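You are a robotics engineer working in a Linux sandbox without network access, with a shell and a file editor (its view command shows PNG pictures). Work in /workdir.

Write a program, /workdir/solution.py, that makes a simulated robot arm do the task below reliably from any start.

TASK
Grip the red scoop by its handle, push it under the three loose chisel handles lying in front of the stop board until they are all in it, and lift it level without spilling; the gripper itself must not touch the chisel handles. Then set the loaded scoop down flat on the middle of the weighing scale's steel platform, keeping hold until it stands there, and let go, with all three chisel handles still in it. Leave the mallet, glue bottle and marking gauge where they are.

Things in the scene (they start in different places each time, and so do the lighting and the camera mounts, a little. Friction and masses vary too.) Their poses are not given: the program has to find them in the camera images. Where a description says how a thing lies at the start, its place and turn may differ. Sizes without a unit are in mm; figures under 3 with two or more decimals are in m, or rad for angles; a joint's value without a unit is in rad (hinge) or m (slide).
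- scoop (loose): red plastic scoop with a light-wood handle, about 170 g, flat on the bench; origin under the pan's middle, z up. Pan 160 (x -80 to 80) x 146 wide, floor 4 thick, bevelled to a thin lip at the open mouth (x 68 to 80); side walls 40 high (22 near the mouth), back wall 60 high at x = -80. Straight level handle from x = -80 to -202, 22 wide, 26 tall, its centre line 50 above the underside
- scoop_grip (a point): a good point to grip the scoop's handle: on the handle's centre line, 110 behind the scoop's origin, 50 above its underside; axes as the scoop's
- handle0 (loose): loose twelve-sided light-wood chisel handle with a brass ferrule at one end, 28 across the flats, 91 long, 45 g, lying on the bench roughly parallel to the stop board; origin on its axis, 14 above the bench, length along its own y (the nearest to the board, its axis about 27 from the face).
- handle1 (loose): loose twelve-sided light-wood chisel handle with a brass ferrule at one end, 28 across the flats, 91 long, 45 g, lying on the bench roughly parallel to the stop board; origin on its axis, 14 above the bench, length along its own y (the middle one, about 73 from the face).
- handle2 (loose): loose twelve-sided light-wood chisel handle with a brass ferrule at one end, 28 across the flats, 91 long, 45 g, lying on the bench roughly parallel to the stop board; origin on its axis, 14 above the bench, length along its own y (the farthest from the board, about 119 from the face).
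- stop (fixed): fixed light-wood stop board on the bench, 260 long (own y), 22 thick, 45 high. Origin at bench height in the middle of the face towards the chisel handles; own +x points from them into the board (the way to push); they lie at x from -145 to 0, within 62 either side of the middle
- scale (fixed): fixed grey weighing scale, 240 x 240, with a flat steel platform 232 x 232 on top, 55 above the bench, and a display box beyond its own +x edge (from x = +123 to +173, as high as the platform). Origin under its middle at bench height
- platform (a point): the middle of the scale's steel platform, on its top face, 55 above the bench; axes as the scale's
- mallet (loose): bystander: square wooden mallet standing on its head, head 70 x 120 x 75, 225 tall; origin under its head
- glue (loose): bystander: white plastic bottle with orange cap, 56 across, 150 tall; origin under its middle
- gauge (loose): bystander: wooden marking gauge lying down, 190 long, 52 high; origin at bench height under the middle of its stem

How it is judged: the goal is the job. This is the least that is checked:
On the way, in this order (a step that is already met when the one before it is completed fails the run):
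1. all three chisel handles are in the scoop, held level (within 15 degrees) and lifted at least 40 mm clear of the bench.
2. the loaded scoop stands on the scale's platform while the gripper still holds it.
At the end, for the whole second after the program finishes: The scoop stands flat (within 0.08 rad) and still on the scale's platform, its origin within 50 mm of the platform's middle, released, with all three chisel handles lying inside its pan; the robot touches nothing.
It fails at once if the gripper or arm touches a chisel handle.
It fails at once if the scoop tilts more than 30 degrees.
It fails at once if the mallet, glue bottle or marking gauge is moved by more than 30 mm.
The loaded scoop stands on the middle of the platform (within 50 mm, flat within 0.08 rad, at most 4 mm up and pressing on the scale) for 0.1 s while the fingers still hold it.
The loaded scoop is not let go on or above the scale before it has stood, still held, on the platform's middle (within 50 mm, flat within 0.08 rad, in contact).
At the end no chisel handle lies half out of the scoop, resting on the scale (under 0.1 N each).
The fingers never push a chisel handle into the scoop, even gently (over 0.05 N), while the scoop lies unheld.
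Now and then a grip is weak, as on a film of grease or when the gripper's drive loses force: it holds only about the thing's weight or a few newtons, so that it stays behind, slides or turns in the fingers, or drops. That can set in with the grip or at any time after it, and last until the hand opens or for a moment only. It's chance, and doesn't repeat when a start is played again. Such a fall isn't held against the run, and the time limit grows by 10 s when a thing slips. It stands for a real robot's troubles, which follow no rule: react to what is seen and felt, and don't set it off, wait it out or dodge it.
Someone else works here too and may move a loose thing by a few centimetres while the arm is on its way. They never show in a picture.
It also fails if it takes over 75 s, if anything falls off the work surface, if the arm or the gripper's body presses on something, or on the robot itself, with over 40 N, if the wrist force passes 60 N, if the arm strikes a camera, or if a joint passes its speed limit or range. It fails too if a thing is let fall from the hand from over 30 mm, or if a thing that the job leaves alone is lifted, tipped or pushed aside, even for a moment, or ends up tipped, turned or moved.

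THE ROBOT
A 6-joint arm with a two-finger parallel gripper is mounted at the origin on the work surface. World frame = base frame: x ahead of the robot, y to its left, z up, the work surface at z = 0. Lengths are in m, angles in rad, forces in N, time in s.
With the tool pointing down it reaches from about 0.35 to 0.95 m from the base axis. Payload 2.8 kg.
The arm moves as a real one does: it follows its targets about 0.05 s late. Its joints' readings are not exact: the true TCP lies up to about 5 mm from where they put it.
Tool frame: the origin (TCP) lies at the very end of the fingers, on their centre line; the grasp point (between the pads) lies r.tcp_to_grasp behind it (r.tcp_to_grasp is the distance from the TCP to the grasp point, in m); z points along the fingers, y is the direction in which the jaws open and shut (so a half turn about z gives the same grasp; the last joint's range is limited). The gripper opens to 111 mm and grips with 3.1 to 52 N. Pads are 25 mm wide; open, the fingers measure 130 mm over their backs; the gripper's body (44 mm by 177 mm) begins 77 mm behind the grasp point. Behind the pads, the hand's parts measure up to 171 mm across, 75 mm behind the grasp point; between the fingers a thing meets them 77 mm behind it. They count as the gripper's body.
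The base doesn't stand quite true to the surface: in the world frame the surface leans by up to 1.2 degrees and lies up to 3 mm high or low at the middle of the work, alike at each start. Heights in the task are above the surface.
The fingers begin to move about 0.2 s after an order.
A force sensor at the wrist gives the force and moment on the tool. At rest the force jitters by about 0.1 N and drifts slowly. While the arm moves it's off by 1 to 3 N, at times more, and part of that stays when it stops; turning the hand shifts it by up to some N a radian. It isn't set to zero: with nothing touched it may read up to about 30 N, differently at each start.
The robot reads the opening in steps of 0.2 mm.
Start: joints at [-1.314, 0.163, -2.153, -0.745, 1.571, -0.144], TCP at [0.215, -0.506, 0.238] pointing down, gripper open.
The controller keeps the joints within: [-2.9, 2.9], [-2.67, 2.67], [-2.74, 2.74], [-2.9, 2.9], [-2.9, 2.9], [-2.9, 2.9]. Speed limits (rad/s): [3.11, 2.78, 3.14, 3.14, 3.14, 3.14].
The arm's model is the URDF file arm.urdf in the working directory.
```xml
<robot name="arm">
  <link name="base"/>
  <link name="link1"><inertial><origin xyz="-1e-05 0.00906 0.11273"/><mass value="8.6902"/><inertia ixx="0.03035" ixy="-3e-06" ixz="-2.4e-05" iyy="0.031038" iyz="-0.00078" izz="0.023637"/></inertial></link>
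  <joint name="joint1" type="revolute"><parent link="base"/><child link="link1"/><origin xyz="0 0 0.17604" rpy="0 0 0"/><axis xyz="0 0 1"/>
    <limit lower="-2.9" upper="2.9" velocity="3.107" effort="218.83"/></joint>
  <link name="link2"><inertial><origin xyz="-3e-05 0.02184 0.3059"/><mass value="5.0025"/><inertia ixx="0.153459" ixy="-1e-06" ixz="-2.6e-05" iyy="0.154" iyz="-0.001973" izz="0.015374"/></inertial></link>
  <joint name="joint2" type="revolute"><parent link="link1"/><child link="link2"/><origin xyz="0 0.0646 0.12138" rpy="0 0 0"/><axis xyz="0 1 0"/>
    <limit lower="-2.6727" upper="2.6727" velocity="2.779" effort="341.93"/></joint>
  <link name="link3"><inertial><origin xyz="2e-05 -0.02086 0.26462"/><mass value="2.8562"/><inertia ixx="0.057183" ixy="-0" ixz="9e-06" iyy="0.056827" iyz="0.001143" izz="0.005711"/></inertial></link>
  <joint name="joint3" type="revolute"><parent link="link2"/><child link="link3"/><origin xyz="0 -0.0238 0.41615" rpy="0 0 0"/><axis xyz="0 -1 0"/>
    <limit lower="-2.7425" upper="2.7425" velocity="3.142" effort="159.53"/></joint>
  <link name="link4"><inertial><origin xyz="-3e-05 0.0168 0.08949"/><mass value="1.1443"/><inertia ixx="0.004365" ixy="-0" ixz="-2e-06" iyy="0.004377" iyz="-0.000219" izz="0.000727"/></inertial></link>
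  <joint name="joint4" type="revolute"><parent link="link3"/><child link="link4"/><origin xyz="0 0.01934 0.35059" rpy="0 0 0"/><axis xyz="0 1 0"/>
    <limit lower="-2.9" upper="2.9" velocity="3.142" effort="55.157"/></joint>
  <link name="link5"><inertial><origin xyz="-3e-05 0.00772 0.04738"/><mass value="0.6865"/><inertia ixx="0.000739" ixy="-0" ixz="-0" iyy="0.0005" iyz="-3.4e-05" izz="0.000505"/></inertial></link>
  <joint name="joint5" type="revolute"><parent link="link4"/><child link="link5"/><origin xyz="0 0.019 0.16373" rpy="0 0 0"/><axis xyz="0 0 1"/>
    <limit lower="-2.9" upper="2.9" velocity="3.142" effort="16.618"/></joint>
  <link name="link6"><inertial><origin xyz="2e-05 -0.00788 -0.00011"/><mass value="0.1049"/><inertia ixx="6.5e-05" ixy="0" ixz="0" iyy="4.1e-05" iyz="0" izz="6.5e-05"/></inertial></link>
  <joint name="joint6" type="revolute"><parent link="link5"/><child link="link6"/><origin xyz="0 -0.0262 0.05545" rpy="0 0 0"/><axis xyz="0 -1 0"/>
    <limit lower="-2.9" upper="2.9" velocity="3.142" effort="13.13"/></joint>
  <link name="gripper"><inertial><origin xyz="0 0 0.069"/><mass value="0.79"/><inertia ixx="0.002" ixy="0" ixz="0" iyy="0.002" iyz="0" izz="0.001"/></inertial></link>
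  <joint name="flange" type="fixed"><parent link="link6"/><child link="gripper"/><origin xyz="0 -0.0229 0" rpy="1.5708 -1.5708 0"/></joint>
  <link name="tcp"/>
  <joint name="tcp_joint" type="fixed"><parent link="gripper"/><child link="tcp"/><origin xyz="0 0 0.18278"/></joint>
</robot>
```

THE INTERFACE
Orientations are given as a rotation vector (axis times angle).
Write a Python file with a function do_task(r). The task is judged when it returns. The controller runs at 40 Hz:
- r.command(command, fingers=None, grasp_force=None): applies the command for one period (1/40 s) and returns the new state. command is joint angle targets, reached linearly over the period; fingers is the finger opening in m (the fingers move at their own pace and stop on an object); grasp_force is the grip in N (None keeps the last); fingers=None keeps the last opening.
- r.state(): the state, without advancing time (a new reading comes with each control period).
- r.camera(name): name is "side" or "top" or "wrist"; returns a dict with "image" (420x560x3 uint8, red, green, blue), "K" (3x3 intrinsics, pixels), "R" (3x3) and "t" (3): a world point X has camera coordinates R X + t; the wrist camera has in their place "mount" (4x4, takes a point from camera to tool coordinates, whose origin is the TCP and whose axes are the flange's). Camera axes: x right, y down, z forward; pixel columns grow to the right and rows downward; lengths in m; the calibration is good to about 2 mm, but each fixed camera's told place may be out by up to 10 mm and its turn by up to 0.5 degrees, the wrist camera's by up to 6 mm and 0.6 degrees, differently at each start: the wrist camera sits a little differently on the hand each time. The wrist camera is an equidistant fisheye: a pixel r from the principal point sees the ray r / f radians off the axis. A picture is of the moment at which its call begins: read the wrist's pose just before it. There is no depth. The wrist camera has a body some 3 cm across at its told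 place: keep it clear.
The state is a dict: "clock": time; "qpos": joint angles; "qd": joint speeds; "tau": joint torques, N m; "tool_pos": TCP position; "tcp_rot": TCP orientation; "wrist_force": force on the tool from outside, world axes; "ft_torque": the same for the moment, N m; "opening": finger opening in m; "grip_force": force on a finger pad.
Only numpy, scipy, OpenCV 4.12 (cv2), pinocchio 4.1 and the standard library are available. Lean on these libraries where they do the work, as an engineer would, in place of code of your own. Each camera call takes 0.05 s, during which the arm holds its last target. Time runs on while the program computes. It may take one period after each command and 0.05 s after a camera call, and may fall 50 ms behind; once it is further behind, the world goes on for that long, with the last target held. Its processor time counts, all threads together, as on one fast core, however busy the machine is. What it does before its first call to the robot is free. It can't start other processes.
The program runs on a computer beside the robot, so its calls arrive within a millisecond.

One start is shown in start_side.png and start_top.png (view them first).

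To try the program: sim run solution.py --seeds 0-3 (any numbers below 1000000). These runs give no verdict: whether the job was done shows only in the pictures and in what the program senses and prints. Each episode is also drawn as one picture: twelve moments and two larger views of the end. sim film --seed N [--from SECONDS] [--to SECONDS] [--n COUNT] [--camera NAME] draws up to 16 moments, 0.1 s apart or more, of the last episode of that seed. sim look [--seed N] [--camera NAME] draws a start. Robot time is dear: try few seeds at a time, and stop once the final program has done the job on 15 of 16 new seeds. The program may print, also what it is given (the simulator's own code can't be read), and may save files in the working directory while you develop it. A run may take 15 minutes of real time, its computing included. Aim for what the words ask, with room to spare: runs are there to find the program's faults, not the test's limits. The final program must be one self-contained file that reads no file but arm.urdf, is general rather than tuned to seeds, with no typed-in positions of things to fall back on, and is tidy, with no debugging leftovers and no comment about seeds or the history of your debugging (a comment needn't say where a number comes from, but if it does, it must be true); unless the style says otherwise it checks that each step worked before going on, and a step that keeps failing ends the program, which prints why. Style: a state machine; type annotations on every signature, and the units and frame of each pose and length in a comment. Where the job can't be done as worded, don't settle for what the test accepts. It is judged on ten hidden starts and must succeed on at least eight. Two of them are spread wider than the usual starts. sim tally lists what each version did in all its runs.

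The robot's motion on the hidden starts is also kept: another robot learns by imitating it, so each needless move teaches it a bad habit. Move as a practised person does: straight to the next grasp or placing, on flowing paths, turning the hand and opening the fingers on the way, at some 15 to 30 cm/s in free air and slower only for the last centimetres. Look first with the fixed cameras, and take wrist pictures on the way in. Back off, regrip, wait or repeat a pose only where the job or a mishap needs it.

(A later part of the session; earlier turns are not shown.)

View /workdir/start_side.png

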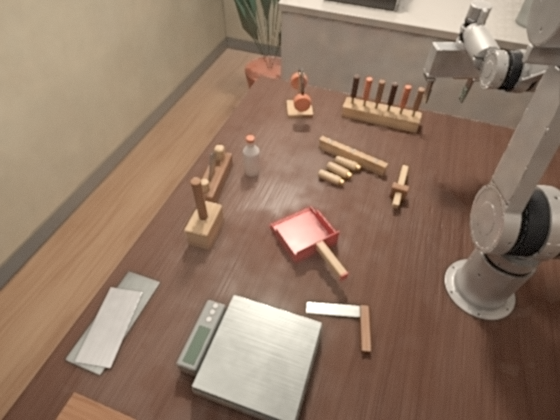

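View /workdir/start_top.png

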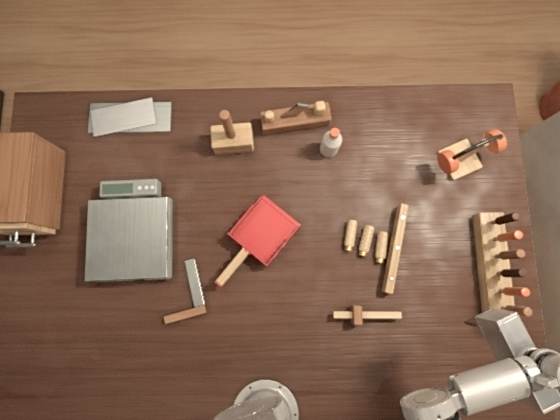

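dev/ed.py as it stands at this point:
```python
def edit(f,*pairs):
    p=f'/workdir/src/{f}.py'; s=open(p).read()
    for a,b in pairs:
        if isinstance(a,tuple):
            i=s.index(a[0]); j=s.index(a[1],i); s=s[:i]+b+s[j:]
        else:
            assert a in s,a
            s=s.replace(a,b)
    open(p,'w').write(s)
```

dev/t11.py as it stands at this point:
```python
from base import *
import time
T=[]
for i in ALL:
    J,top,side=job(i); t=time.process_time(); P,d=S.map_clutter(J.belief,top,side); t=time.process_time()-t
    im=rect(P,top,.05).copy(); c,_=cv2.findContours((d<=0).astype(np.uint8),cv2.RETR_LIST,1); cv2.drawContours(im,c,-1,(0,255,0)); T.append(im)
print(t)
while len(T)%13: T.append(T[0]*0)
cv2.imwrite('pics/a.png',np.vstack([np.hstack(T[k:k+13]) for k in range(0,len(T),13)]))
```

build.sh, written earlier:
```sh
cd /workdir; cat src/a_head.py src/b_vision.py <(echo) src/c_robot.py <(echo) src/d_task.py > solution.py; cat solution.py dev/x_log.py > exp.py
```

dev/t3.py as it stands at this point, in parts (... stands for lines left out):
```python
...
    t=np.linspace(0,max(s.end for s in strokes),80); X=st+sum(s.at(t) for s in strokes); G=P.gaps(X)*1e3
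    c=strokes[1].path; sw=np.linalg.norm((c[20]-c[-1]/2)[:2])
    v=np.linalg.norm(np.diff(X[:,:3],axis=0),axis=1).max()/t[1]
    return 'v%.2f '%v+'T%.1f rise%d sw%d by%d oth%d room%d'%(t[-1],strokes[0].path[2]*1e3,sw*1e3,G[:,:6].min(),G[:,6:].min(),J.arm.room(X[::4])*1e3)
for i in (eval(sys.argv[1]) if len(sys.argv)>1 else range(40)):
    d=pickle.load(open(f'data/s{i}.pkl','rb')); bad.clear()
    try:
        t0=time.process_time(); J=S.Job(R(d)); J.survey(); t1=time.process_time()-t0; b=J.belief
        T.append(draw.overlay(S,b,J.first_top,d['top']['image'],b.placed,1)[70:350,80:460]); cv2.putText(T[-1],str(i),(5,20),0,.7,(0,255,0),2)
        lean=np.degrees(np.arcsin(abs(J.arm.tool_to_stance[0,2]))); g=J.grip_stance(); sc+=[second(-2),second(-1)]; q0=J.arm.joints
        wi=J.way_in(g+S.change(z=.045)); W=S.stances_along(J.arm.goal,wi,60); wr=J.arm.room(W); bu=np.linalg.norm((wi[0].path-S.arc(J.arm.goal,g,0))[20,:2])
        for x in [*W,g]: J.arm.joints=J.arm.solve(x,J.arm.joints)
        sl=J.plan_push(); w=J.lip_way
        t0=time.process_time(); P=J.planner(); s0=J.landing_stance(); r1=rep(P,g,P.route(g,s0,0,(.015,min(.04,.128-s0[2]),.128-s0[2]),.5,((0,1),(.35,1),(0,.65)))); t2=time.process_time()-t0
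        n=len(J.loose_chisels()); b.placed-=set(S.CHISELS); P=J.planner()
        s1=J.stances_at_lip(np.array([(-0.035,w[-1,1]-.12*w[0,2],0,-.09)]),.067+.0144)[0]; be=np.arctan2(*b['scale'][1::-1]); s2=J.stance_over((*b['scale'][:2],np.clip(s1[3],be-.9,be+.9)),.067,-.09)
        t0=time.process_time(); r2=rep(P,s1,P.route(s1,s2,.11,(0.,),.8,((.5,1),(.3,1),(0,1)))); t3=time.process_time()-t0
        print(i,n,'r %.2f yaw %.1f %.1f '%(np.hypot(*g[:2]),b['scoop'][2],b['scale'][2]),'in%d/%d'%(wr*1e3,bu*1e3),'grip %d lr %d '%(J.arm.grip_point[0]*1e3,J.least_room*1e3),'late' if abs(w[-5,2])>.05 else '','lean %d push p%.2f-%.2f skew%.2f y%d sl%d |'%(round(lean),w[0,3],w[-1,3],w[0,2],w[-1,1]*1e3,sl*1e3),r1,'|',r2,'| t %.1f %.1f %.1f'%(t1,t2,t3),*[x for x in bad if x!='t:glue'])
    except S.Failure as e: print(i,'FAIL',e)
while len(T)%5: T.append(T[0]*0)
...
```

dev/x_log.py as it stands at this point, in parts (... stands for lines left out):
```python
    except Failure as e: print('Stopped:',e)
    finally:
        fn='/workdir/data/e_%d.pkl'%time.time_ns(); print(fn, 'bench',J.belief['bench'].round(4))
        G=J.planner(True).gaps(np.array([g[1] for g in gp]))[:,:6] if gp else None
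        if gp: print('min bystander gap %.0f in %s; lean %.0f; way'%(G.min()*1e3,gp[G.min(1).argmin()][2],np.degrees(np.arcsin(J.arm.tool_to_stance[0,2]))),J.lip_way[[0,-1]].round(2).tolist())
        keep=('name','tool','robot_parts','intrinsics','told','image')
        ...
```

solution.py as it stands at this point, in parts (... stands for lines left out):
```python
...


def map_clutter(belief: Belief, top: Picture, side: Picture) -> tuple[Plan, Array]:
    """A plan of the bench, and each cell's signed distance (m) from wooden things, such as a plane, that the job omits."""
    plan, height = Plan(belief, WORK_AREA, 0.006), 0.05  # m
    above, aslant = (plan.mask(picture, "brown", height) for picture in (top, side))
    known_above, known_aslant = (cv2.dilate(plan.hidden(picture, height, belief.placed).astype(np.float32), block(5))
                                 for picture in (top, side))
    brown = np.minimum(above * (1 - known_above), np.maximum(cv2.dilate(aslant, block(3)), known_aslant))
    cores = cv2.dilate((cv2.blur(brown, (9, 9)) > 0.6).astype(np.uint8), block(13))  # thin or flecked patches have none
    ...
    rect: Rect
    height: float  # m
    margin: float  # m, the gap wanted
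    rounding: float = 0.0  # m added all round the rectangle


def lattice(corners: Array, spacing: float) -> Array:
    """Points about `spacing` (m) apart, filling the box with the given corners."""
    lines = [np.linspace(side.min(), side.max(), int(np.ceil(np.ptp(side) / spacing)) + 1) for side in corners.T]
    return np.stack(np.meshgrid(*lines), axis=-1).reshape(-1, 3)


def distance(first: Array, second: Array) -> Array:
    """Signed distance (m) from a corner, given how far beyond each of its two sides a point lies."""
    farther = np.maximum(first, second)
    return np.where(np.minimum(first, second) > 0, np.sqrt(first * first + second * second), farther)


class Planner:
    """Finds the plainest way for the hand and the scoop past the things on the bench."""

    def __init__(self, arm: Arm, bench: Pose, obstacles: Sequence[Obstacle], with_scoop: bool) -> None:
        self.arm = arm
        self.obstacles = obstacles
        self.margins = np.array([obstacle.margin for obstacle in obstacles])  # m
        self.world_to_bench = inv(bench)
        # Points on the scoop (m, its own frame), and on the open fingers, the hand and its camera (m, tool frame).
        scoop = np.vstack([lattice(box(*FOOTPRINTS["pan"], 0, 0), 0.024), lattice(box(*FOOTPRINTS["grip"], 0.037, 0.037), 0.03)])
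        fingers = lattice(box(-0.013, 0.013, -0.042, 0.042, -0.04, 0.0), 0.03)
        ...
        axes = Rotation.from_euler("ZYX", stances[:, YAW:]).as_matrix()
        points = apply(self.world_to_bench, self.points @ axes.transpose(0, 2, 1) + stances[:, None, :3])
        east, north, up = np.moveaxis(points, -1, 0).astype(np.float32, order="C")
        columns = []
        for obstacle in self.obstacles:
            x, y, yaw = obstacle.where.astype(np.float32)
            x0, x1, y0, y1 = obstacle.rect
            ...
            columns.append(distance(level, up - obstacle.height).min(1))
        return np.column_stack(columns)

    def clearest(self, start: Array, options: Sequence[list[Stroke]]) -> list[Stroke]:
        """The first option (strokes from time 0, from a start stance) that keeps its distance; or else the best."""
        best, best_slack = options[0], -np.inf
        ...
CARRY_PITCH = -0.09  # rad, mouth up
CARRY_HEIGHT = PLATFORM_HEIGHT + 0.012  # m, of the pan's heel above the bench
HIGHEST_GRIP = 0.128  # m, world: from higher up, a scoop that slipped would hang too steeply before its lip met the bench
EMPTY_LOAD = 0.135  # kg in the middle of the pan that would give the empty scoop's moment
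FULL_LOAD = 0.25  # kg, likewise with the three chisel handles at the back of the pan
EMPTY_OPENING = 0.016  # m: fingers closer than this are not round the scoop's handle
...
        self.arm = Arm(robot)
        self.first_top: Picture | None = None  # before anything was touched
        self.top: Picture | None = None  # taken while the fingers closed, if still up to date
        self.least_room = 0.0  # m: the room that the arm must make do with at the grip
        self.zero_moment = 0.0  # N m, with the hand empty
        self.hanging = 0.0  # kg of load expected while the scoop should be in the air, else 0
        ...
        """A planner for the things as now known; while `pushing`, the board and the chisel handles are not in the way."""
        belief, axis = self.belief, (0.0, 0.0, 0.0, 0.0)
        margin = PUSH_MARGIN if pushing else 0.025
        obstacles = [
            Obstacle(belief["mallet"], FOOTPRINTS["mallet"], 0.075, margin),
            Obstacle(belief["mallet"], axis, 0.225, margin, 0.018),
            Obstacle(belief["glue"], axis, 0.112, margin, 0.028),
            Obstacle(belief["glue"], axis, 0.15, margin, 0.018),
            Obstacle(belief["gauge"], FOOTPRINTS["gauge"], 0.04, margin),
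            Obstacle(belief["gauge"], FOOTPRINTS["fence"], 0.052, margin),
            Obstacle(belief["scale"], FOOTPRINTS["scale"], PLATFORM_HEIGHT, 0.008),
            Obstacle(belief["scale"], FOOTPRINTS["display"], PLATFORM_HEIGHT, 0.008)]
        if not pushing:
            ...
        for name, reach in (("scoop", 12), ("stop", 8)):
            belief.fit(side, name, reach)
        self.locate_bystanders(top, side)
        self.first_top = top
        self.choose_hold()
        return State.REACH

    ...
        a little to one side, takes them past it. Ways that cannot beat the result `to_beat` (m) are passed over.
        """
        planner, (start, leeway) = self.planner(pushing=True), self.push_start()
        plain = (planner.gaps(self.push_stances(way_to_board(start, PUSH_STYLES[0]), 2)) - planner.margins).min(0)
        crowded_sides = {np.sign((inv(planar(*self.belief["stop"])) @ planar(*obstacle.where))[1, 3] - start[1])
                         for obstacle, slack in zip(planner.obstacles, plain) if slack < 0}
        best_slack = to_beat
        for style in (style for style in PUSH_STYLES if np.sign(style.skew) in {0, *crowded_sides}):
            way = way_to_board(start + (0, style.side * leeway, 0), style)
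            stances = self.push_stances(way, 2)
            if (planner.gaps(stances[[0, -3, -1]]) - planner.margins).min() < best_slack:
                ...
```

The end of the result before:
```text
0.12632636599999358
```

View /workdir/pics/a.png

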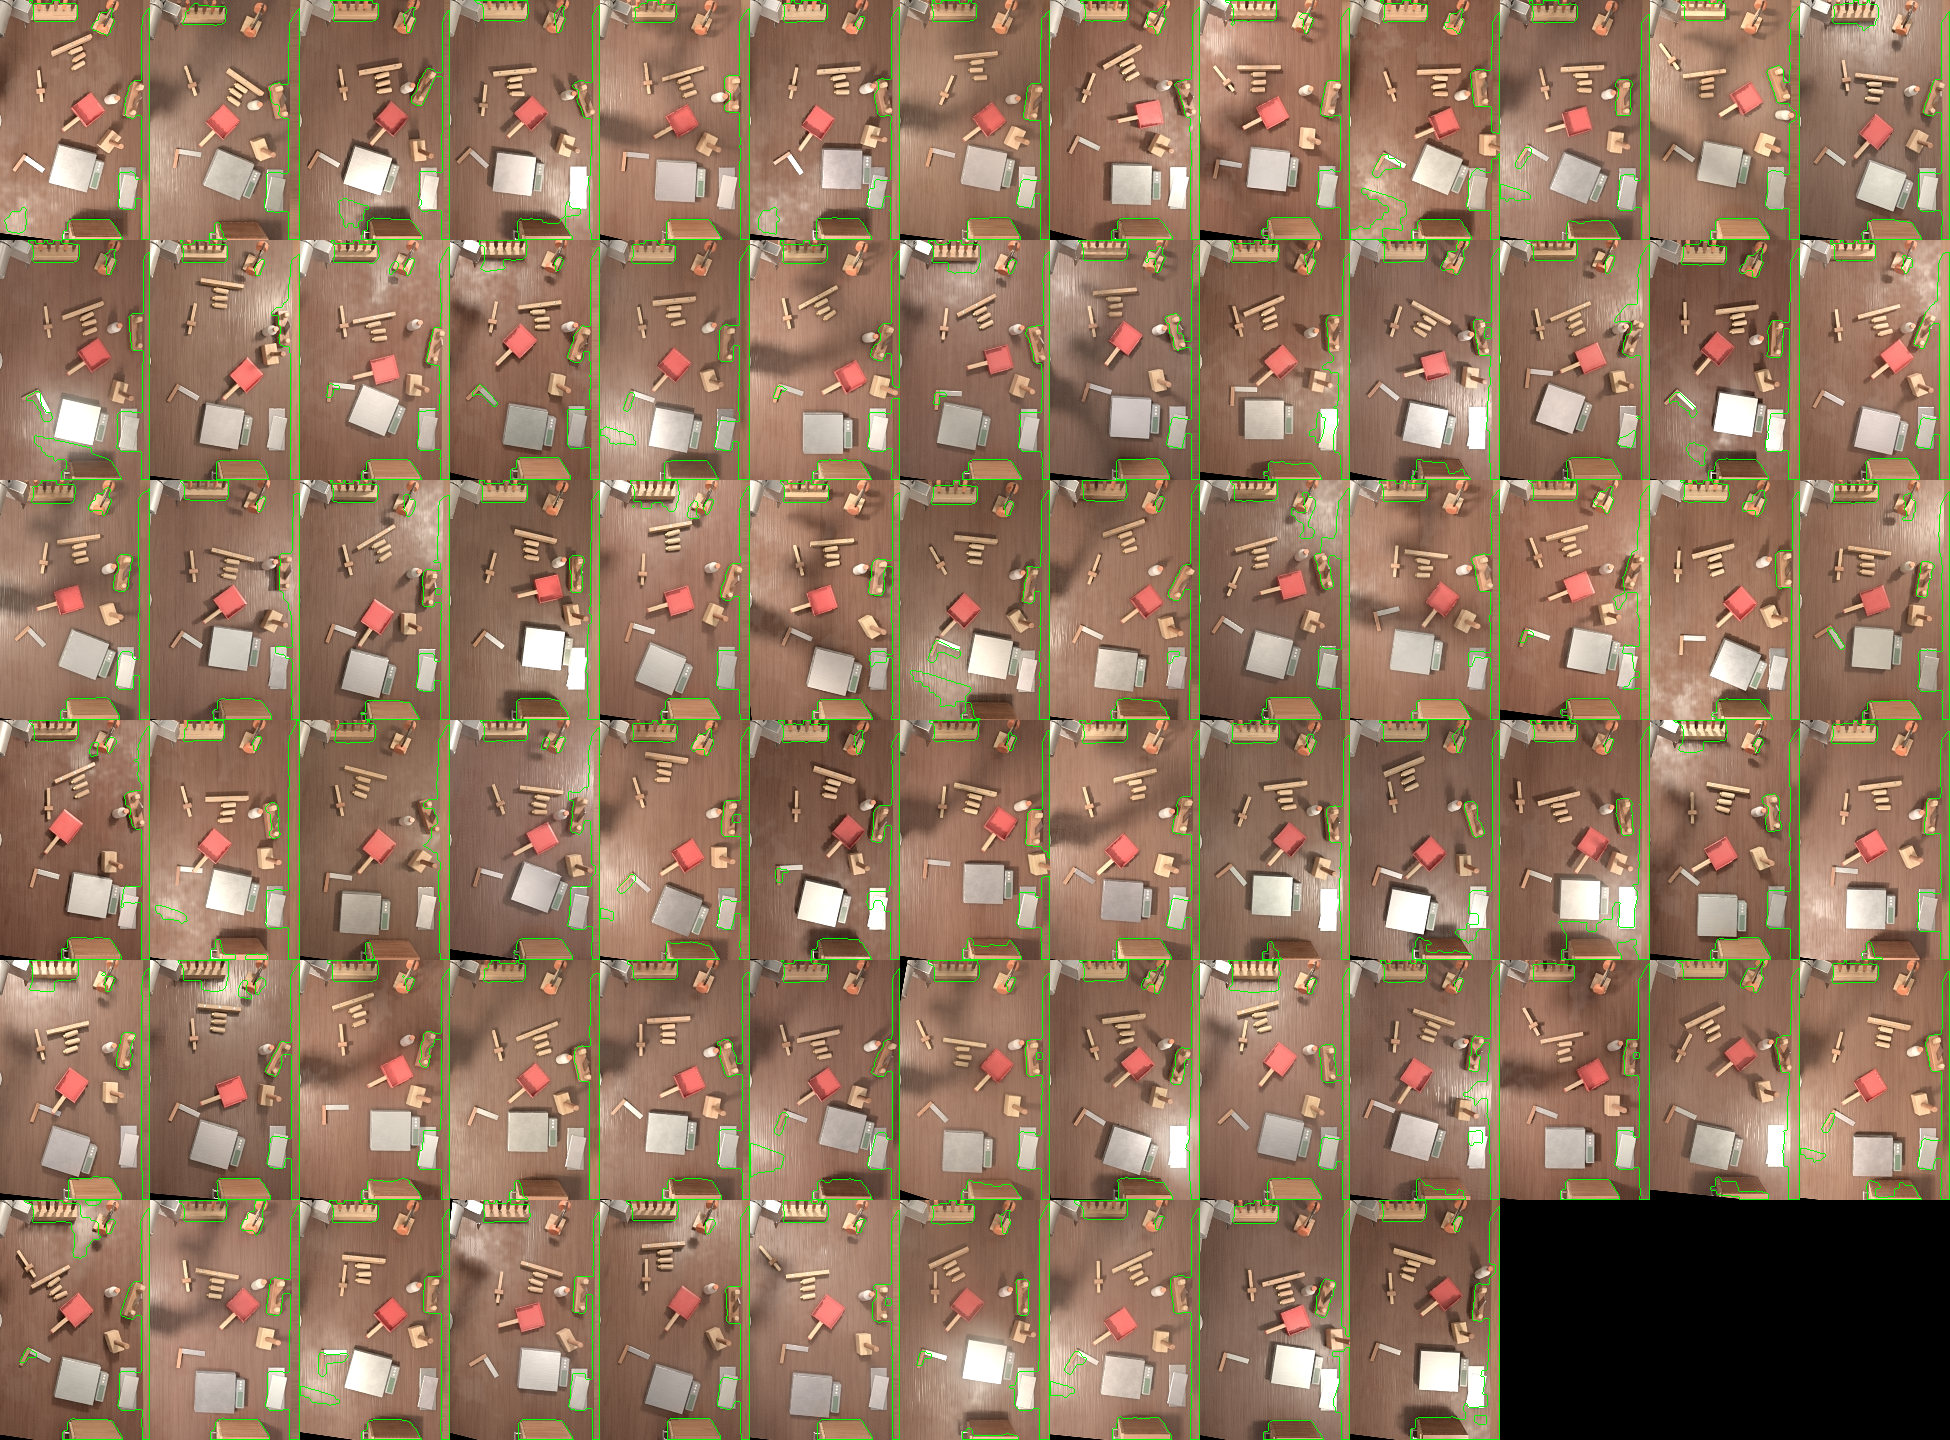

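```bash
cd /workdir && python - <<'E'
import sys
sys.path.insert(0,'dev')
from ed import edit
edit('b_vision',
('''    above, aslant = (plan.mask(picture, "brown", height) for picture in (top, side))
''','''    above, aslant = (plan.mask(picture, "brown", height) for picture in (top, side))
    above *= 1 - plan.mask(top, "white", height)  # glare is yellower than the bench too, but also paler
'''))
E
bash dev/build.sh; OMP_NUM_THREADS=1 python dev/t11.py
```

View /workdir/pics/a.png

```text
0.1381725540000005
```

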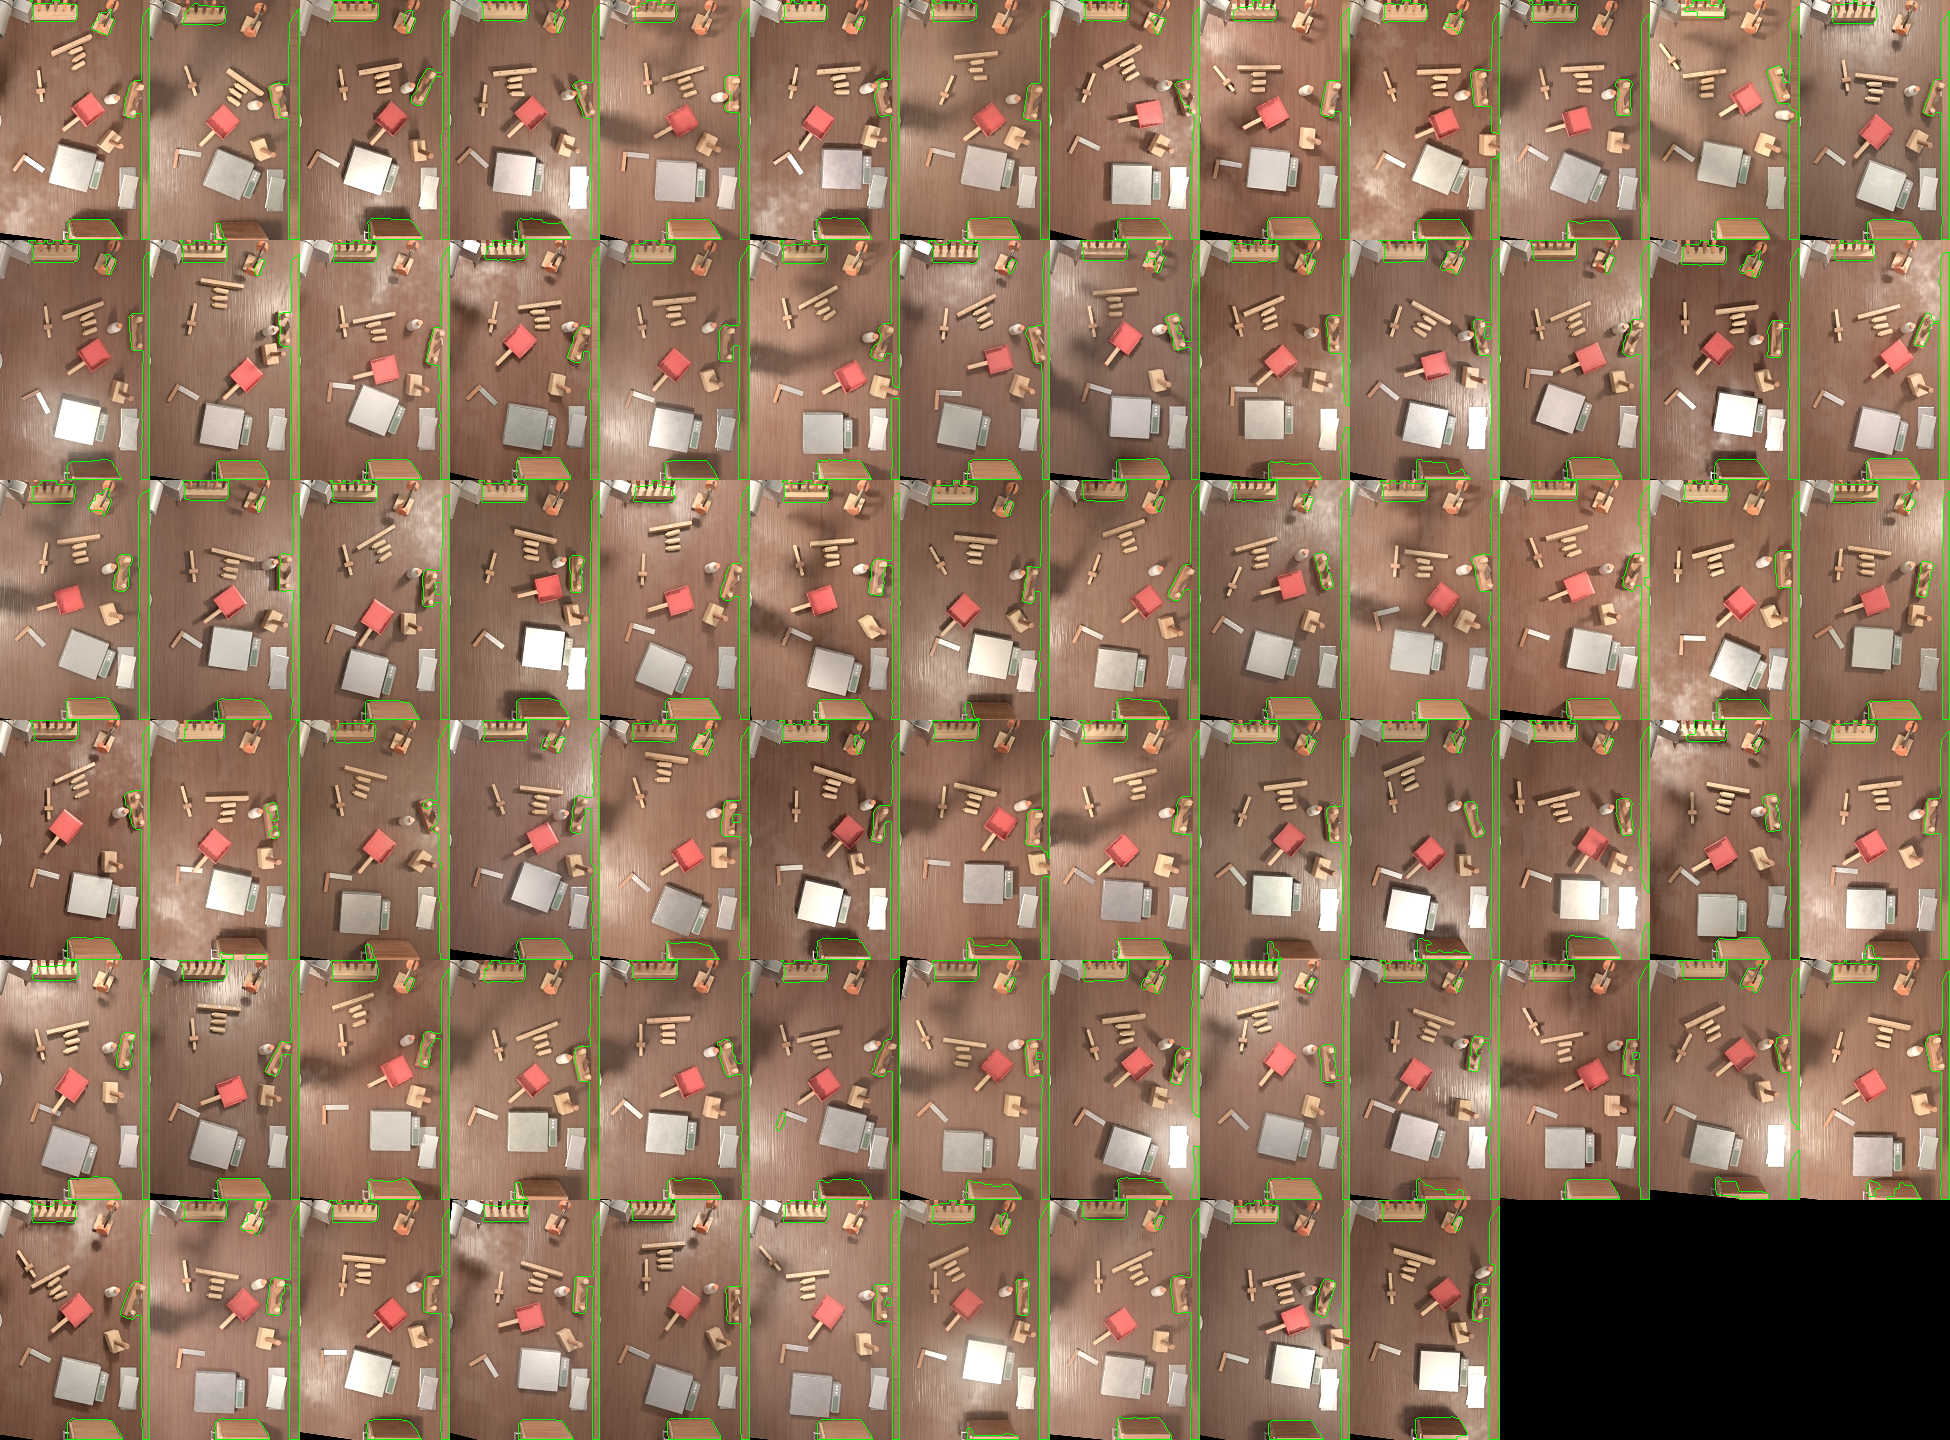

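```bash
cd /workdir && python - <<'E'
import sys
sys.path.insert(0,'dev')
from ed import edit
edit('b_vision',
('''"""A plan of the bench, and each cell's signed distance (m) from wooden things, such as a plane, that the job omits."""''',
'''"""A plan of the bench, and each cell's signed distance (m) from wooden things, such as a hand plane, not in SHAPES."""'''))
edit('c_robot',
('''    rounding: float = 0.0  # m added all round the rectangle
''','''    rounding: float = 0.0  # m added all round the rectangle

    def beside(self, east: Array, north: Array) -> Array:
        """Signed distance (m) from its footprint of points at the given x and y (m, bench frame)."""
        x, y, yaw = self.where.astype(np.float32)
        x0, x1, y0, y1 = self.rect
        along = (east - x) * np.cos(yaw) + (north - y) * np.sin(yaw)
        across = (north - y) * np.cos(yaw) - (east - x) * np.sin(yaw)
        return distance(np.maximum(x0 - along, along - x1), np.maximum(y0 - across, across - y1)) - self.rounding


@dataclass(frozen=True)
class Clutter:
    """Other things on the bench, known only by the ground that they cover."""
    plan: Plan
    distances: Array  # m from them, signed, for each of the plan's cells
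    height: float  # m
    margin: float  # m, the gap wanted

    def beside(self, east: Array, north: Array) -> Array:
        """Signed distance (m) from them of points at the given x and y (m, bench frame)."""
        columns, rows = (east - self.plan.x[0, 0]) / self.plan.cell, (north - self.plan.y[0, 0]) / self.plan.cell
        return cv2.remap(self.distances, np.float32(columns), np.float32(rows), cv2.INTER_LINEAR, borderMode=cv2.BORDER_REPLICATE)
'''),
('obstacles: Sequence[Obstacle], with_scoop','obstacles: Sequence[Obstacle | Clutter], with_scoop'),
(('        columns = []\n','    def clearest'),'''        return np.column_stack([distance(obstacle.beside(east, north), up - obstacle.height).min(1)
                                for obstacle in self.obstacles])

'''))
edit('d_task',
('''EMPTY_LOAD =''','''CLUTTER_HEIGHT = 0.125  # m, as tall as a hand plane
EMPTY_LOAD ='''),
('''        self.least_room = 0.0''','''        self.clutter: tuple[Plan, Array] | None = None  # see map_clutter
        self.least_room = 0.0'''),
('''        obstacles = [
''','''        obstacles: list[Obstacle | Clutter] = [
'''),
('''            Obstacle(belief["scale"], FOOTPRINTS["scale"]''','''            Clutter(*self.clutter, CLUTTER_HEIGHT, margin),
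            Obstacle(belief["scale"], FOOTPRINTS["scale"]'''),
('''        self.first_top = top
''','''        self.first_top, self.clutter = top, map_clutter(belief, top, side)
'''),
(('        plain = (planner.gaps','            way = way_to_board(start + '),'''        best_slack = to_beat
        for style in PUSH_STYLES:
'''))
s=open('dev/t3.py').read()
s=s.replace("'T%.1f rise%d sw%d by%d oth%d room%d'%(t[-1],strokes[0].path[2]*1e3,sw*1e3,G[:,:6].min(),G[:,6:].min(),","'T%.1f rise%d sw%d by%d cl%d/%d oth%d room%d'%(t[-1],strokes[0].path[2]*1e3,sw*1e3,G[:,:6].min(),G[:,6].min(),tall(P,X[-12:]),G[:,7:].min(),")
s=s.replace("def rep(","def tall(P,X):\n    return 1e3*S.Planner(J.arm,J.belief.bench(),[S.Clutter(*J.clutter,1.,0.)],True).gaps(X).min()\ndef rep(")
s=s.replace("sc+=[second(-2),second(-1)]; ","").replace("'r %.2f yaw %.1f %.1f '%(np.hypot(*g[:2]),b['scoop'][2],b['scale'][2]),","")
s=s.replace("t0=time.process_time(); P=J.planner(); s0","""P=J.planner(); s0=J.landing_stance(); P.obstacles[6]=S.Clutter(*J.clutter,-1.,.025); old=S.stances_along(g,P.route(g,s0,0,(.015,min(.04,.128-s0[2]),.128-s0[2]),.5,((0,1),(.35,1),(0,.65))),60); old=J.planner().gaps(old)[:,6].min()
        t0=time.process_time(); P=J.planner(); s0""").replace("print(i,n,","print(i,n,'OLD%d'%(old*1e3),")
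open('dev/t3.py','w').write(s)
s=open('dev/x_log.py').read().replace("[:,:6] if gp","[:,:7] if gp"); open('dev/x_log.py','w').write(s)
E
bash dev/build.sh; awk 'length>130' solution.py; OMP_NUM_THREADS=1 python dev/t3.py "[*range(72),100,105,114]"
```

```text
0 3 OLD105 in71/0 grip -110 lr 0   lean 25 push p0.04-0.04 skew0.20 y-7 sl4 | v0.31 T1.6 rise25 sw50 by25 cl105/119 oth15 room51 | v0.32 T3.3 rise0 sw0 by28 cl125/170 oth12 room88 | t 0.9 0.1 0.0
1 3 OLD192 in19/0 grip -110 lr 0   lean 25 push p0.04-0.04 skew0.00 y0 sl6 | v0.14 T0.9 rise25 sw0 by56 cl192/192 oth13 room31 | v0.26 T2.7 rise0 sw79 by19 cl113/149 oth11 room33 | t 0.7 0.0 0.1 s:scoop
2 3 OLD49 in110/0 grip -110 lr 0   lean 25 push p0.04-0.04 skew0.00 y6 sl12 | v0.20 T1.7 rise26 sw0 by26 cl49/67 oth13 room71 | v0.32 T2.9 rise0 sw0 by25 cl69/172 oth11 room74 | t 0.7 0.0 0.0
3 3 OLD171 in49/0 grip -110 lr 0   lean 25 push p0.04-0.04 skew0.00 y-2 sl49 | v0.11 T1.4 rise25 sw25 by102 cl171/271 oth10 room60 | v0.29 T2.9 rise0 sw0 by88 cl149/180 oth11 room65 | t 0.7 0.0 0.0
4 3 OLD108 in37/0 grip -110 lr 0   lean 25 push p0.20-0.04 skew0.10 y4 sl4 | v0.20 T2.0 rise81 sw0 by18 cl108/113 oth13 room45 | v0.30 T3.0 rise0 sw50 by40 cl103/113 oth12 room99 | t 0.8 0.1 0.1
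5 3 OLD117 in21/0 grip -110 lr 0   lean 25 push p0.04-0.04 skew0.00 y5 sl29 | v0.26 T1.7 rise23 sw0 by43 cl117/117 oth9 room30 | v0.28 T2.7 rise1 sw0 by28 cl117/114 oth12 room127 | t 0.8 0.0 0.0
6 3 OLD93 in80/0 grip -110 lr 0   lean 25 push p0.04-0.04 skew0.00 y3 sl53 | v0.19 T1.5 rise26 sw25 by38 cl92/153 oth13 room57 | v0.27 T3.0 rise0 sw0 by34 cl155/134 oth11 room125 | t 0.7 0.0 0.0 s:scoop s:glue
7 3 OLD100 in81/0 grip -110 lr 0   lean 25 push p0.04-0.04 skew0.10 y-10 sl0 | v0.22 T2.4 rise25 sw0 by27 cl100/119 oth14 room36 | v0.31 T3.5 rise0 sw50 by26 cl72/66 oth11 room113 | t 0.8 0.0 0.1
8 3 OLD181 in12/0 grip -110 lr 0   lean 4 push p0.04-0.04 skew0.00 y-3 sl40 | v0.10 T1.6 rise25 sw25 by74 cl181/290 oth13 room14 | v0.26 T2.8 rise0 sw0 by77 cl183/179 oth11 room35 | t 0.8 0.0 0.0 s:gauge
9 3 OLD94 in89/0 grip -110 lr 0   lean 25 push p0.04-0.04 skew0.00 y4 sl7 | v0.15 T1.7 rise25 sw25 by21 cl94/115 oth8 room44 | v0.27 T2.7 rise2 sw25 by21 cl106/127 oth12 room127 | t 0.7 0.0 0.0
10 3 OLD107 in6/23 grip -110 lr 0   lean 25 push p0.04-0.04 skew0.00 y2 sl25 | v0.26 T2.2 rise25 sw0 by38 cl107/107 oth12 room15 | v0.29 T3.0 rise0 sw0 by39 cl105/129 oth11 room124 | t 0.7 0.0 0.0
11 3 OLD58 in85/0 grip -110 lr 0   lean 25 push p0.10-0.04 skew0.00 y3 sl1 | v0.23 T1.8 rise60 sw0 by103 cl58/308 oth12 room40 | v0.27 T2.7 rise0 sw0 by121 cl170/188 oth11 room56 | t 0.7 0.1 0.0 s:scoop
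12 3 OLD189 in61/0 grip -110 lr 0   lean 25 push p0.04-0.04 skew0.00 y1 sl57 | v0.17 T1.2 rise25 sw0 by102 cl189/228 oth12 room71 | v0.26 T2.9 rise0 sw0 by80 cl85/80 oth12 room100 | t 0.7 0.0 0.0 s:glue
13 3 OLD97 in95/0 grip -110 lr 0   lean 25 push p0.04-0.04 skew0.00 y5 sl12 | v0.20 T1.8 rise25 sw50 by25 cl97/100 oth13 room50 | v0.31 T3.0 rise0 sw0 by26 cl107/117 oth11 room125 | t 0.7 0.1 0.0
14 3 OLD143 in118/0 grip -110 lr 0   lean 25 push p0.04-0.04 skew0.00 y4 sl36 | v0.28 T2.1 rise26 sw24 by32 cl143/257 oth13 room55 | v0.26 T3.7 rise0 sw0 by59 cl120/117 oth11 room63 | t 0.7 0.0 0.0 s:mallet
15 3 OLD124 in39/0 grip -110 lr 0   lean 25 push p0.04-0.04 skew0.00 y1 sl20 | v0.11 T1.9 rise25 sw25 by27 cl124/164 oth8 room39 | v0.30 T2.8 rise0 sw0 by75 cl135/160 oth11 room92 | t 0.7 0.0 0.0
16 3 OLD50 in-1/20 grip -110 lr -1   lean 25 push p0.10-0.04 skew0.00 y-10 sl1 | v0.30 T1.8 rise36 sw24 by14 cl50/43 oth8 room7 | v0.28 T3.3 rise0 sw25 by26 cl67/85 oth12 room104 | t 0.7 0.0 0.1
17 3 OLD137 in40/0 grip -110 lr 0   lean 25 push p0.04-0.04 skew0.00 y1 sl57 | v0.26 T1.5 rise25 sw0 by72 cl137/136 oth13 room51 | v0.28 T3.4 rise0 sw0 by77 cl92/88 oth12 room125 | t 0.8 0.0 0.0
18 3 OLD48 in96/0 grip -110 lr 0   lean 25 push p0.04-0.04 skew0.00 y2 sl12 | v0.26 T2.5 rise27 sw0 by31 cl48/26 oth13 room51 | v0.33 T3.7 rise0 sw0 by66 cl63/69 oth11 room106 | t 0.8 0.0 0.0 s:glue
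19 3 OLD82 in80/0 grip -110 lr 0   lean 25 push p0.04-0.04 skew0.00 y-9 sl14 | v0.19 T2.1 rise26 sw50 by33 cl82/69 oth13 room35 | v0.35 T3.6 rise0 sw0 by51 cl102/133 oth11 room87 | t 0.7 0.1 0.0 s:glue
20 3 OLD143 in33/0 grip -110 lr 0   lean 25 push p0.04-0.04 skew0.00 y-5 sl30 | v0.12 T1.5 rise25 sw0 by28 cl143/214 oth13 room45 | v0.26 T3.4 rise0 sw0 by46 cl121/110 oth11 room91 | t 0.7 0.0 0.0
21 3 OLD156 in52/0 grip -110 lr 0   lean 25 push p0.04-0.04 skew0.00 y3 sl52 | v0.17 T1.7 rise25 sw0 by55 cl156/152 oth11 room65 | v0.33 T3.3 rise1 sw0 by74 cl126/167 oth12 room76 | t 0.7 0.0 0.0
22 3 OLD178 in41/0 grip -110 lr 0   lean 25 push p0.04-0.04 skew0.00 y4 sl44 | v0.22 T1.4 rise25 sw25 by57 cl178/276 oth13 room-3 | v0.26 T3.0 rise2 sw0 by60 cl114/97 oth12 room27 | t 0.7 0.0 0.0
23 3 OLD65 in68/0 grip -110 lr 0   lean 25 push p0.04-0.04 skew0.00 y3 sl25 | v0.15 T2.1 rise50 sw0 by39 cl65/90 oth12 room41 | v0.35 T3.1 rise0 sw0 by86 cl116/204 oth12 room36 | t 0.7 0.1 0.0 s:glue
24 3 OLD106 in-10/22 grip -135 lr -10  late lean 33 push p0.04-0.04 skew0.20 y-8 sl-8 | v0.31 T1.6 rise26 sw24 by7 cl106/106 oth10 room1 | v0.29 T2.8 rise0 sw0 by16 cl90/94 oth12 room98 | t 3.9 0.0 0.0
25 3 OLD15 in97/0 grip -110 lr 0   lean 25 push p0.04-0.04 skew0.00 y-1 sl18 | v0.16 T1.7 rise25 sw50 by30 cl31/72 oth12 room52 | v0.31 T3.3 rise0 sw0 by32 cl54/53 oth11 room120 | t 0.7 0.1 0.0
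26 3 OLD75 in18/0 grip -110 lr 0   lean 5 push p0.04-0.04 skew0.00 y-1 sl21 | v0.22 T1.9 rise25 sw0 by44 cl75/74 oth12 room15 | v0.28 T3.1 rise0 sw0 by27 cl104/126 oth12 room174 | t 0.8 0.0 0.0
27 3 OLD196 in39/0 grip -110 lr 0   lean 25 push p0.04-0.04 skew0.00 y-6 sl0 | v0.11 T1.3 rise25 sw25 by95 cl196/252 oth8 room41 | v0.26 T2.6 rise0 sw0 by93 cl160/150 oth11 room86 | t 0.7 0.0 0.0
28 3 OLD121 in94/0 grip -110 lr 0  late lean 25 push p0.04-0.04 skew0.50 y-12 sl-1 | v0.26 T1.8 rise26 sw0 by41 cl121/121 oth14 room105 | v0.29 T3.5 rise0 sw0 by37 cl85/85 oth12 room96 | t 1.1 0.0 0.0
29 3 OLD35 in81/0 grip -110 lr 0   lean 25 push p0.04-0.04 skew0.00 y0 sl49 | v0.18 T2.0 rise50 sw0 by30 cl35/167 oth13 room36 | v0.26 T3.1 rise0 sw25 by38 cl131/117 oth11 room109 | t 0.7 0.1 0.0 s:glue
30 3 OLD119 in8/0 grip -110 lr 0   lean 25 push p0.04-0.04 skew0.00 y3 sl60 | v0.18 T1.9 rise27 sw0 by49 cl119/132 oth13 room28 | v0.30 T3.8 rise0 sw0 by58 cl105/105 oth11 room100 | t 0.7 0.0 0.0
31 3 OLD111 in5/0 grip -110 lr 0   lean 4 push p0.04-0.04 skew0.00 y-5 sl32 | v0.20 T1.8 rise26 sw0 by51 cl111/110 oth10 room7 | v0.28 T3.4 rise0 sw0 by56 cl71/51 oth11 room171 | t 0.8 0.0 0.0
32 3 OLD219 in-2/0 grip -110 lr 0   lean 25 push p0.04-0.04 skew0.00 y6 sl71 | v0.26 T1.6 rise25 sw0 by81 cl219/218 oth13 room6 | v0.26 T3.2 rise0 sw0 by36 cl132/103 oth12 room102 | t 0.8 0.0 0.0
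33 3 OLD25 in102/0 grip -110 lr 0  late lean 25 push p0.04-0.04 skew0.20 y-16 sl1 | v0.26 T1.9 rise25 sw0 by29 cl24/115 oth19 room57 | v0.31 T3.7 rise1 sw0 by32 cl106/106 oth12 room117 | t 0.9 0.0 0.0
34 3 OLD74 in68/0 grip -110 lr 0   lean 25 push p0.04-0.04 skew0.00 y3 sl37 | v0.15 T2.1 rise49 sw0 by42 cl74/217 oth12 room36 | v0.29 T3.1 rise0 sw0 by54 cl122/140 oth11 room90 | t 0.7 0.1 0.0 s:glue
35 3 OLD108 in120/0 grip -110 lr 0   lean 25 push p0.04-0.04 skew0.00 y0 sl32 | v0.21 T1.2 rise25 sw0 by63 cl108/245 oth8 room77 | v0.27 T2.7 rise0 sw0 by76 cl182/203 oth11 room52 | t 0.7 0.0 0.0
36 3 OLD147 in11/0 grip -110 lr 0   lean 25 push p0.04-0.04 skew0.00 y2 sl26 | v0.25 T2.2 rise25 sw0 by41 cl147/144 oth12 room28 | v0.27 T3.3 rise0 sw50 by37 cl133/108 oth11 room122 | t 0.7 0.0 0.1
37 3 OLD131 in98/0 grip -110 lr 0   lean 25 push p0.04-0.04 skew0.00 y-4 sl95 | v0.10 T1.6 rise25 sw0 by38 cl131/231 oth12 room67 | v0.28 T3.1 rise0 sw0 by131 cl71/58 oth11 room123 | t 0.7 0.0 0.0
38 3 OLD136 in0/23 grip -110 lr 0   lean 25 push p0.04-0.04 skew0.00 y-2 sl23 | v0.10 T1.6 rise25 sw25 by62 cl136/243 oth11 room11 | v0.26 T2.7 rise0 sw0 by65 cl185/188 oth11 room47 | t 0.7 0.0 0.0
39 3 OLD93 in8/0 grip -110 lr 0   lean 4 push p0.04-0.04 skew0.00 y0 sl8 | v0.28 T1.9 rise23 sw24 by22 cl93/92 oth12 room9 | v0.29 T3.4 rise0 sw80 by32 cl124/102 oth12 room175 | t 0.8 0.0 0.1 s:mallet
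40 3 OLD170 in0/0 grip -110 lr 0   lean 25 push p0.10-0.04 skew0.00 y0 sl3 | v0.26 T1.5 rise36 sw0 by79 cl170/170 oth11 room7 | v0.27 T2.6 rise0 sw0 by60 cl153/201 oth12 room126 | t 0.7 0.0 0.0
41 3 OLD215 in70/0 grip -110 lr 0  late lean 25 push p0.04-0.04 skew-0.20 y14 sl15 | v0.26 T1.5 rise27 sw0 by28 cl215/293 oth19 room43 | v0.26 T3.7 rise0 sw0 by39 cl114/114 oth12 room28 | t 0.8 0.0 0.0
42 3 OLD71 in84/0 grip -110 lr 0   lean 25 push p0.04-0.04 skew0.00 y5 sl6 | v0.13 T1.5 rise25 sw25 by26 cl71/116 oth9 room45 | v0.26 T2.7 rise0 sw25 by21 cl112/137 oth11 room124 | t 0.8 0.0 0.0 s:glue
43 3 OLD124 in85/0 grip -110 lr 0   lean 25 push p0.04-0.04 skew0.00 y13 sl11 | v0.26 T2.1 rise27 sw0 by25 cl124/224 oth14 room41 | v0.26 T4.0 rise0 sw0 by46 cl88/75 oth11 room54 | t 0.7 0.0 0.0 s:scoop
44 3 OLD26 in109/0 grip -110 lr 0   lean 25 push p0.04-0.04 skew0.00 y7 sl43 | v0.26 T1.4 rise25 sw0 by29 cl26/214 oth13 room64 | v0.26 T3.4 rise0 sw0 by59 cl134/134 oth11 room80 | t 0.7 0.0 0.0
45 3 OLD41 in114/0 grip -110 lr 0   lean 25 push p0.04-0.04 skew0.00 y4 sl17 | v0.26 T1.7 rise50 sw0 by40 cl41/269 oth12 room52 | v0.26 T2.6 rise0 sw0 by74 cl176/156 oth12 room61 | t 0.7 0.1 0.0
46 3 OLD60 in24/0 grip -110 lr 0   lean 25 push p0.04-0.04 skew0.00 y-11 sl6 | v0.26 T2.0 rise26 sw0 by34 cl60/60 oth13 room36 | v0.31 T3.3 rise0 sw0 by41 cl94/116 oth11 room118 | t 0.7 0.0 0.0
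47 3 OLD116 in100/0 grip -110 lr 0   lean 25 push p0.04-0.04 skew0.00 y1 sl28 | v0.19 T1.4 rise26 sw0 by29 cl116/129 oth13 room71 | v0.31 T3.0 rise0 sw0 by41 cl137/157 oth11 room100 | t 0.7 0.0 0.0
48 3 OLD142 in70/0 grip -110 lr 0   lean 25 push p0.04-0.04 skew0.00 y1 sl24 | v0.26 T2.0 rise26 sw0 by42 cl142/139 oth13 room79 | v0.32 T3.8 rise0 sw0 by25 cl96/96 oth12 room98 | t 0.7 0.0 0.0
49 3 OLD66 in133/0 grip -110 lr 0   lean 25 push p0.04-0.04 skew0.00 y-2 sl50 | v0.14 T1.4 rise25 sw0 by52 cl66/229 oth13 room88 | v0.27 T3.0 rise0 sw0 by100 cl68/77 oth12 room112 | t 0.7 0.0 0.0
50 3 OLD164 in0/0 grip -110 lr 0   lean 25 push p0.04-0.04 skew0.00 y-1 sl68 | v0.23 T1.4 rise27 sw0 by65 cl164/179 oth13 room15 | v0.26 T3.4 rise0 sw0 by83 cl58/58 oth11 room82 | t 0.7 0.0 0.0
51 3 OLD144 in0/25 grip -110 lr 0   lean 25 push p0.04-0.04 skew0.00 y0 sl5 | v0.26 T1.6 rise25 sw0 by18 cl144/144 oth13 room9 | v0.30 T3.3 rise0 sw0 by48 cl129/142 oth12 room117 | t 0.7 0.0 0.0
52 3 OLD155 in39/0 grip -110 lr 0   lean 25 push p0.04-0.04 skew0.00 y0 sl38 | v0.26 T1.4 rise27 sw0 by51 cl155/154 oth13 room49 | v0.31 T3.4 rise0 sw0 by72 cl87/87 oth11 room120 | t 0.7 0.0 0.0 s:glue
53 3 OLD112 in33/0 grip -110 lr 0   lean 25 push p0.04-0.04 skew0.00 y4 sl25 | v0.26 T1.6 rise27 sw0 by39 cl112/215 oth13 room43 | v0.26 T3.6 rise0 sw0 by41 cl128/128 oth11 room63 | t 0.7 0.0 0.0 s:glue
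54 3 OLD40 in85/0 grip -110 lr 0   lean 25 push p0.04-0.04 skew0.00 y4 sl21 | v0.26 T2.2 rise26 sw0 by41 cl40/175 oth13 room40 | v0.27 T3.5 rise0 sw0 by36 cl134/114 oth11 room119 | t 0.8 0.0 0.0
55 3 OLD114 in42/0 grip -135 lr 0  late lean 33 push p0.20-0.20 skew0.40 y-11 sl0 | v0.26 T1.9 rise58 sw0 by18 cl114/114 oth22 room32 | v0.29 T2.7 rise1 sw0 by26 cl103/158 oth12 room102 | t 3.7 0.0 0.0
56 3 OLD111 in65/0 grip -110 lr 0   lean 25 push p0.04-0.04 skew0.00 y-8 sl52 | v0.10 T1.7 rise25 sw0 by46 cl111/219 oth14 room42 | v0.28 T3.0 rise0 sw0 by65 cl165/175 oth11 room73 | t 0.8 0.0 0.0
57 3 OLD96 in12/0 grip -110 lr 0   lean 25 push p0.10-0.04 skew0.00 y2 sl1 | v0.25 T2.0 rise36 sw0 by42 cl96/180 oth10 room22 | v0.31 T2.8 rise0 sw79 by29 cl132/110 oth12 room123 | t 0.8 0.0 0.1
58 3 OLD59 in101/0 grip -110 lr 0   lean 25 push p0.04-0.04 skew0.00 y2 sl96 | v0.26 T1.8 rise48 sw0 by48 cl59/318 oth12 room47 | v0.26 T2.9 rise0 sw0 by128 cl95/95 oth11 room32 | t 0.7 0.1 0.0
59 3 OLD100 in74/0 grip -110 lr 0   lean 25 push p0.04-0.04 skew0.00 y2 sl52 | v0.12 T1.5 rise25 sw25 by52 cl100/136 oth13 room51 | v0.28 T3.5 rise0 sw0 by55 cl75/66 oth11 room124 | t 0.7 0.0 0.0
60 3 OLD122 in51/0 grip -110 lr 0   lean 25 push p0.04-0.04 skew0.00 y15 sl6 | v0.12 T1.5 rise26 sw0 by36 cl122/169 oth12 room56 | v0.28 T3.4 rise0 sw0 by43 cl118/108 oth11 room120 | t 0.7 0.0 0.0 s:glue
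61 3 OLD192 in6/0 grip -110 lr 0   lean 25 push p0.04-0.04 skew0.00 y9 sl67 | v0.26 T1.3 rise25 sw0 by80 cl192/195 oth13 room15 | v0.26 T3.2 rise0 sw0 by75 cl172/172 oth12 room69 | t 0.7 0.0 0.0
62 3 OLD80 in82/0 grip -110 lr 0   lean 25 push p0.04-0.04 skew0.00 y3 sl67 | v0.15 T1.9 rise49 sw0 by71 cl80/243 oth12 room41 | v0.29 T3.1 rise0 sw0 by113 cl86/112 oth11 room112 | t 0.7 0.1 0.0
63 3 OLD98 in89/0 grip -110 lr 0   lean 25 push p0.04-0.04 skew0.00 y2 sl33 | v0.10 T1.8 rise25 sw25 by26 cl98/183 oth11 room45 | v0.33 T3.6 rise2 sw0 by54 cl94/107 oth12 room96 | t 0.7 0.0 0.0
64 3 OLD190 in0/0 grip -110 lr 0   lean 12 push p0.04-0.04 skew0.00 y-10 sl74 | v0.26 T1.5 rise25 sw0 by88 cl190/190 oth13 room6 | v0.26 T3.5 rise0 sw0 by76 cl64/64 oth11 room125 | t 0.7 0.0 0.0
65 3 OLD150 in18/0 grip -110 lr 0   lean 25 push p0.04-0.04 skew0.00 y-4 sl48 | v0.15 T2.0 rise50 sw0 by89 cl150/170 oth13 room28 | v0.31 T3.3 rise0 sw0 by100 cl63/90 oth11 room92 | t 0.7 0.1 0.0
66 3 OLD23 in98/0 grip -110 lr 0   lean 25 push p0.04-0.04 skew0.00 y10 sl65 | v0.26 T1.6 rise48 sw0 by24 cl23/244 oth11 room41 | v0.26 T3.2 rise0 sw0 by83 cl85/85 oth11 room37 | t 0.7 0.1 0.0 s:scoop s:glue
67 3 OLD83 in90/0 grip -110 lr 0   lean 25 push p0.04-0.04 skew0.00 y5 sl0 | v0.26 T1.4 rise25 sw0 by13 cl83/298 oth13 room32 | v0.26 T3.1 rise0 sw0 by22 cl174/172 oth11 room37 | t 0.7 0.0 0.0
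68 3 OLD157 in9/0 grip -110 lr 0   lean 25 push p0.04-0.04 skew0.00 y0 sl33 | v0.19 T1.8 rise26 sw0 by52 cl157/163 oth7 room28 | v0.26 T2.8 rise0 sw25 by36 cl137/128 oth11 room120 | t 0.7 0.0 0.0
69 3 OLD136 in79/0 grip -110 lr 0   lean 25 push p0.04-0.04 skew0.00 y7 sl11 | v0.21 T1.3 rise25 sw0 by25 cl136/250 oth14 room64 | v0.27 T3.8 rise0 sw0 by29 cl98/98 oth11 room88 | t 0.7 0.0 0.0 s:scoop s:glue
70 3 OLD151 in51/0 grip -110 lr 0   lean 25 push p0.04-0.04 skew0.00 y-5 sl85 | v0.15 T1.5 rise50 sw0 by102 cl151/282 oth12 room57 | v0.28 T3.3 rise0 sw0 by127 cl73/73 oth11 room57 | t 0.7 0.1 0.0 s:stop
71 3 OLD171 in-2/0 grip -110 lr -1   lean 12 push p0.04-0.04 skew0.00 y-3 sl10 | v0.20 T1.6 rise25 sw24 by54 cl171/168 oth10 room3 | v0.28 T3.1 rise0 sw0 by47 cl177/206 oth12 room99 | t 0.7 0.0 0.0
100 3 OLD115 in-3/25 grip -135 lr -3  late lean 33 push p0.20-0.20 skew0.40 y-15 sl-5 | v0.26 T1.9 rise60 sw0 by10 cl115/115 oth21 room-1 | v0.29 T3.0 rise0 sw0 by25 cl86/140 oth12 room98 | t 3.7 0.0 0.0
105 3 OLD-4 in86/0 grip -110 lr 0   lean 25 push p0.10-0.04 skew0.00 y-5 sl0 | v0.25 T1.9 rise36 sw80 by47 cl33/65 oth11 room41 | v0.29 T2.7 rise0 sw0 by27 cl71/133 oth12 room125 | t 0.9 0.2 0.0 s:mallet t:mallet s:mallet t:mallet s:glue
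114 3 OLD52 in92/0 grip -110 lr 0  late lean 25 push p0.04-0.04 skew-0.30 y8 sl1 | v0.27 T1.5 rise26 sw25 by14 cl52/279 oth9 room47 | v0.24 T3.1 rise0 sw0 by27 cl130/106 oth11 room24 | t 0.9 0.0 0.0
```

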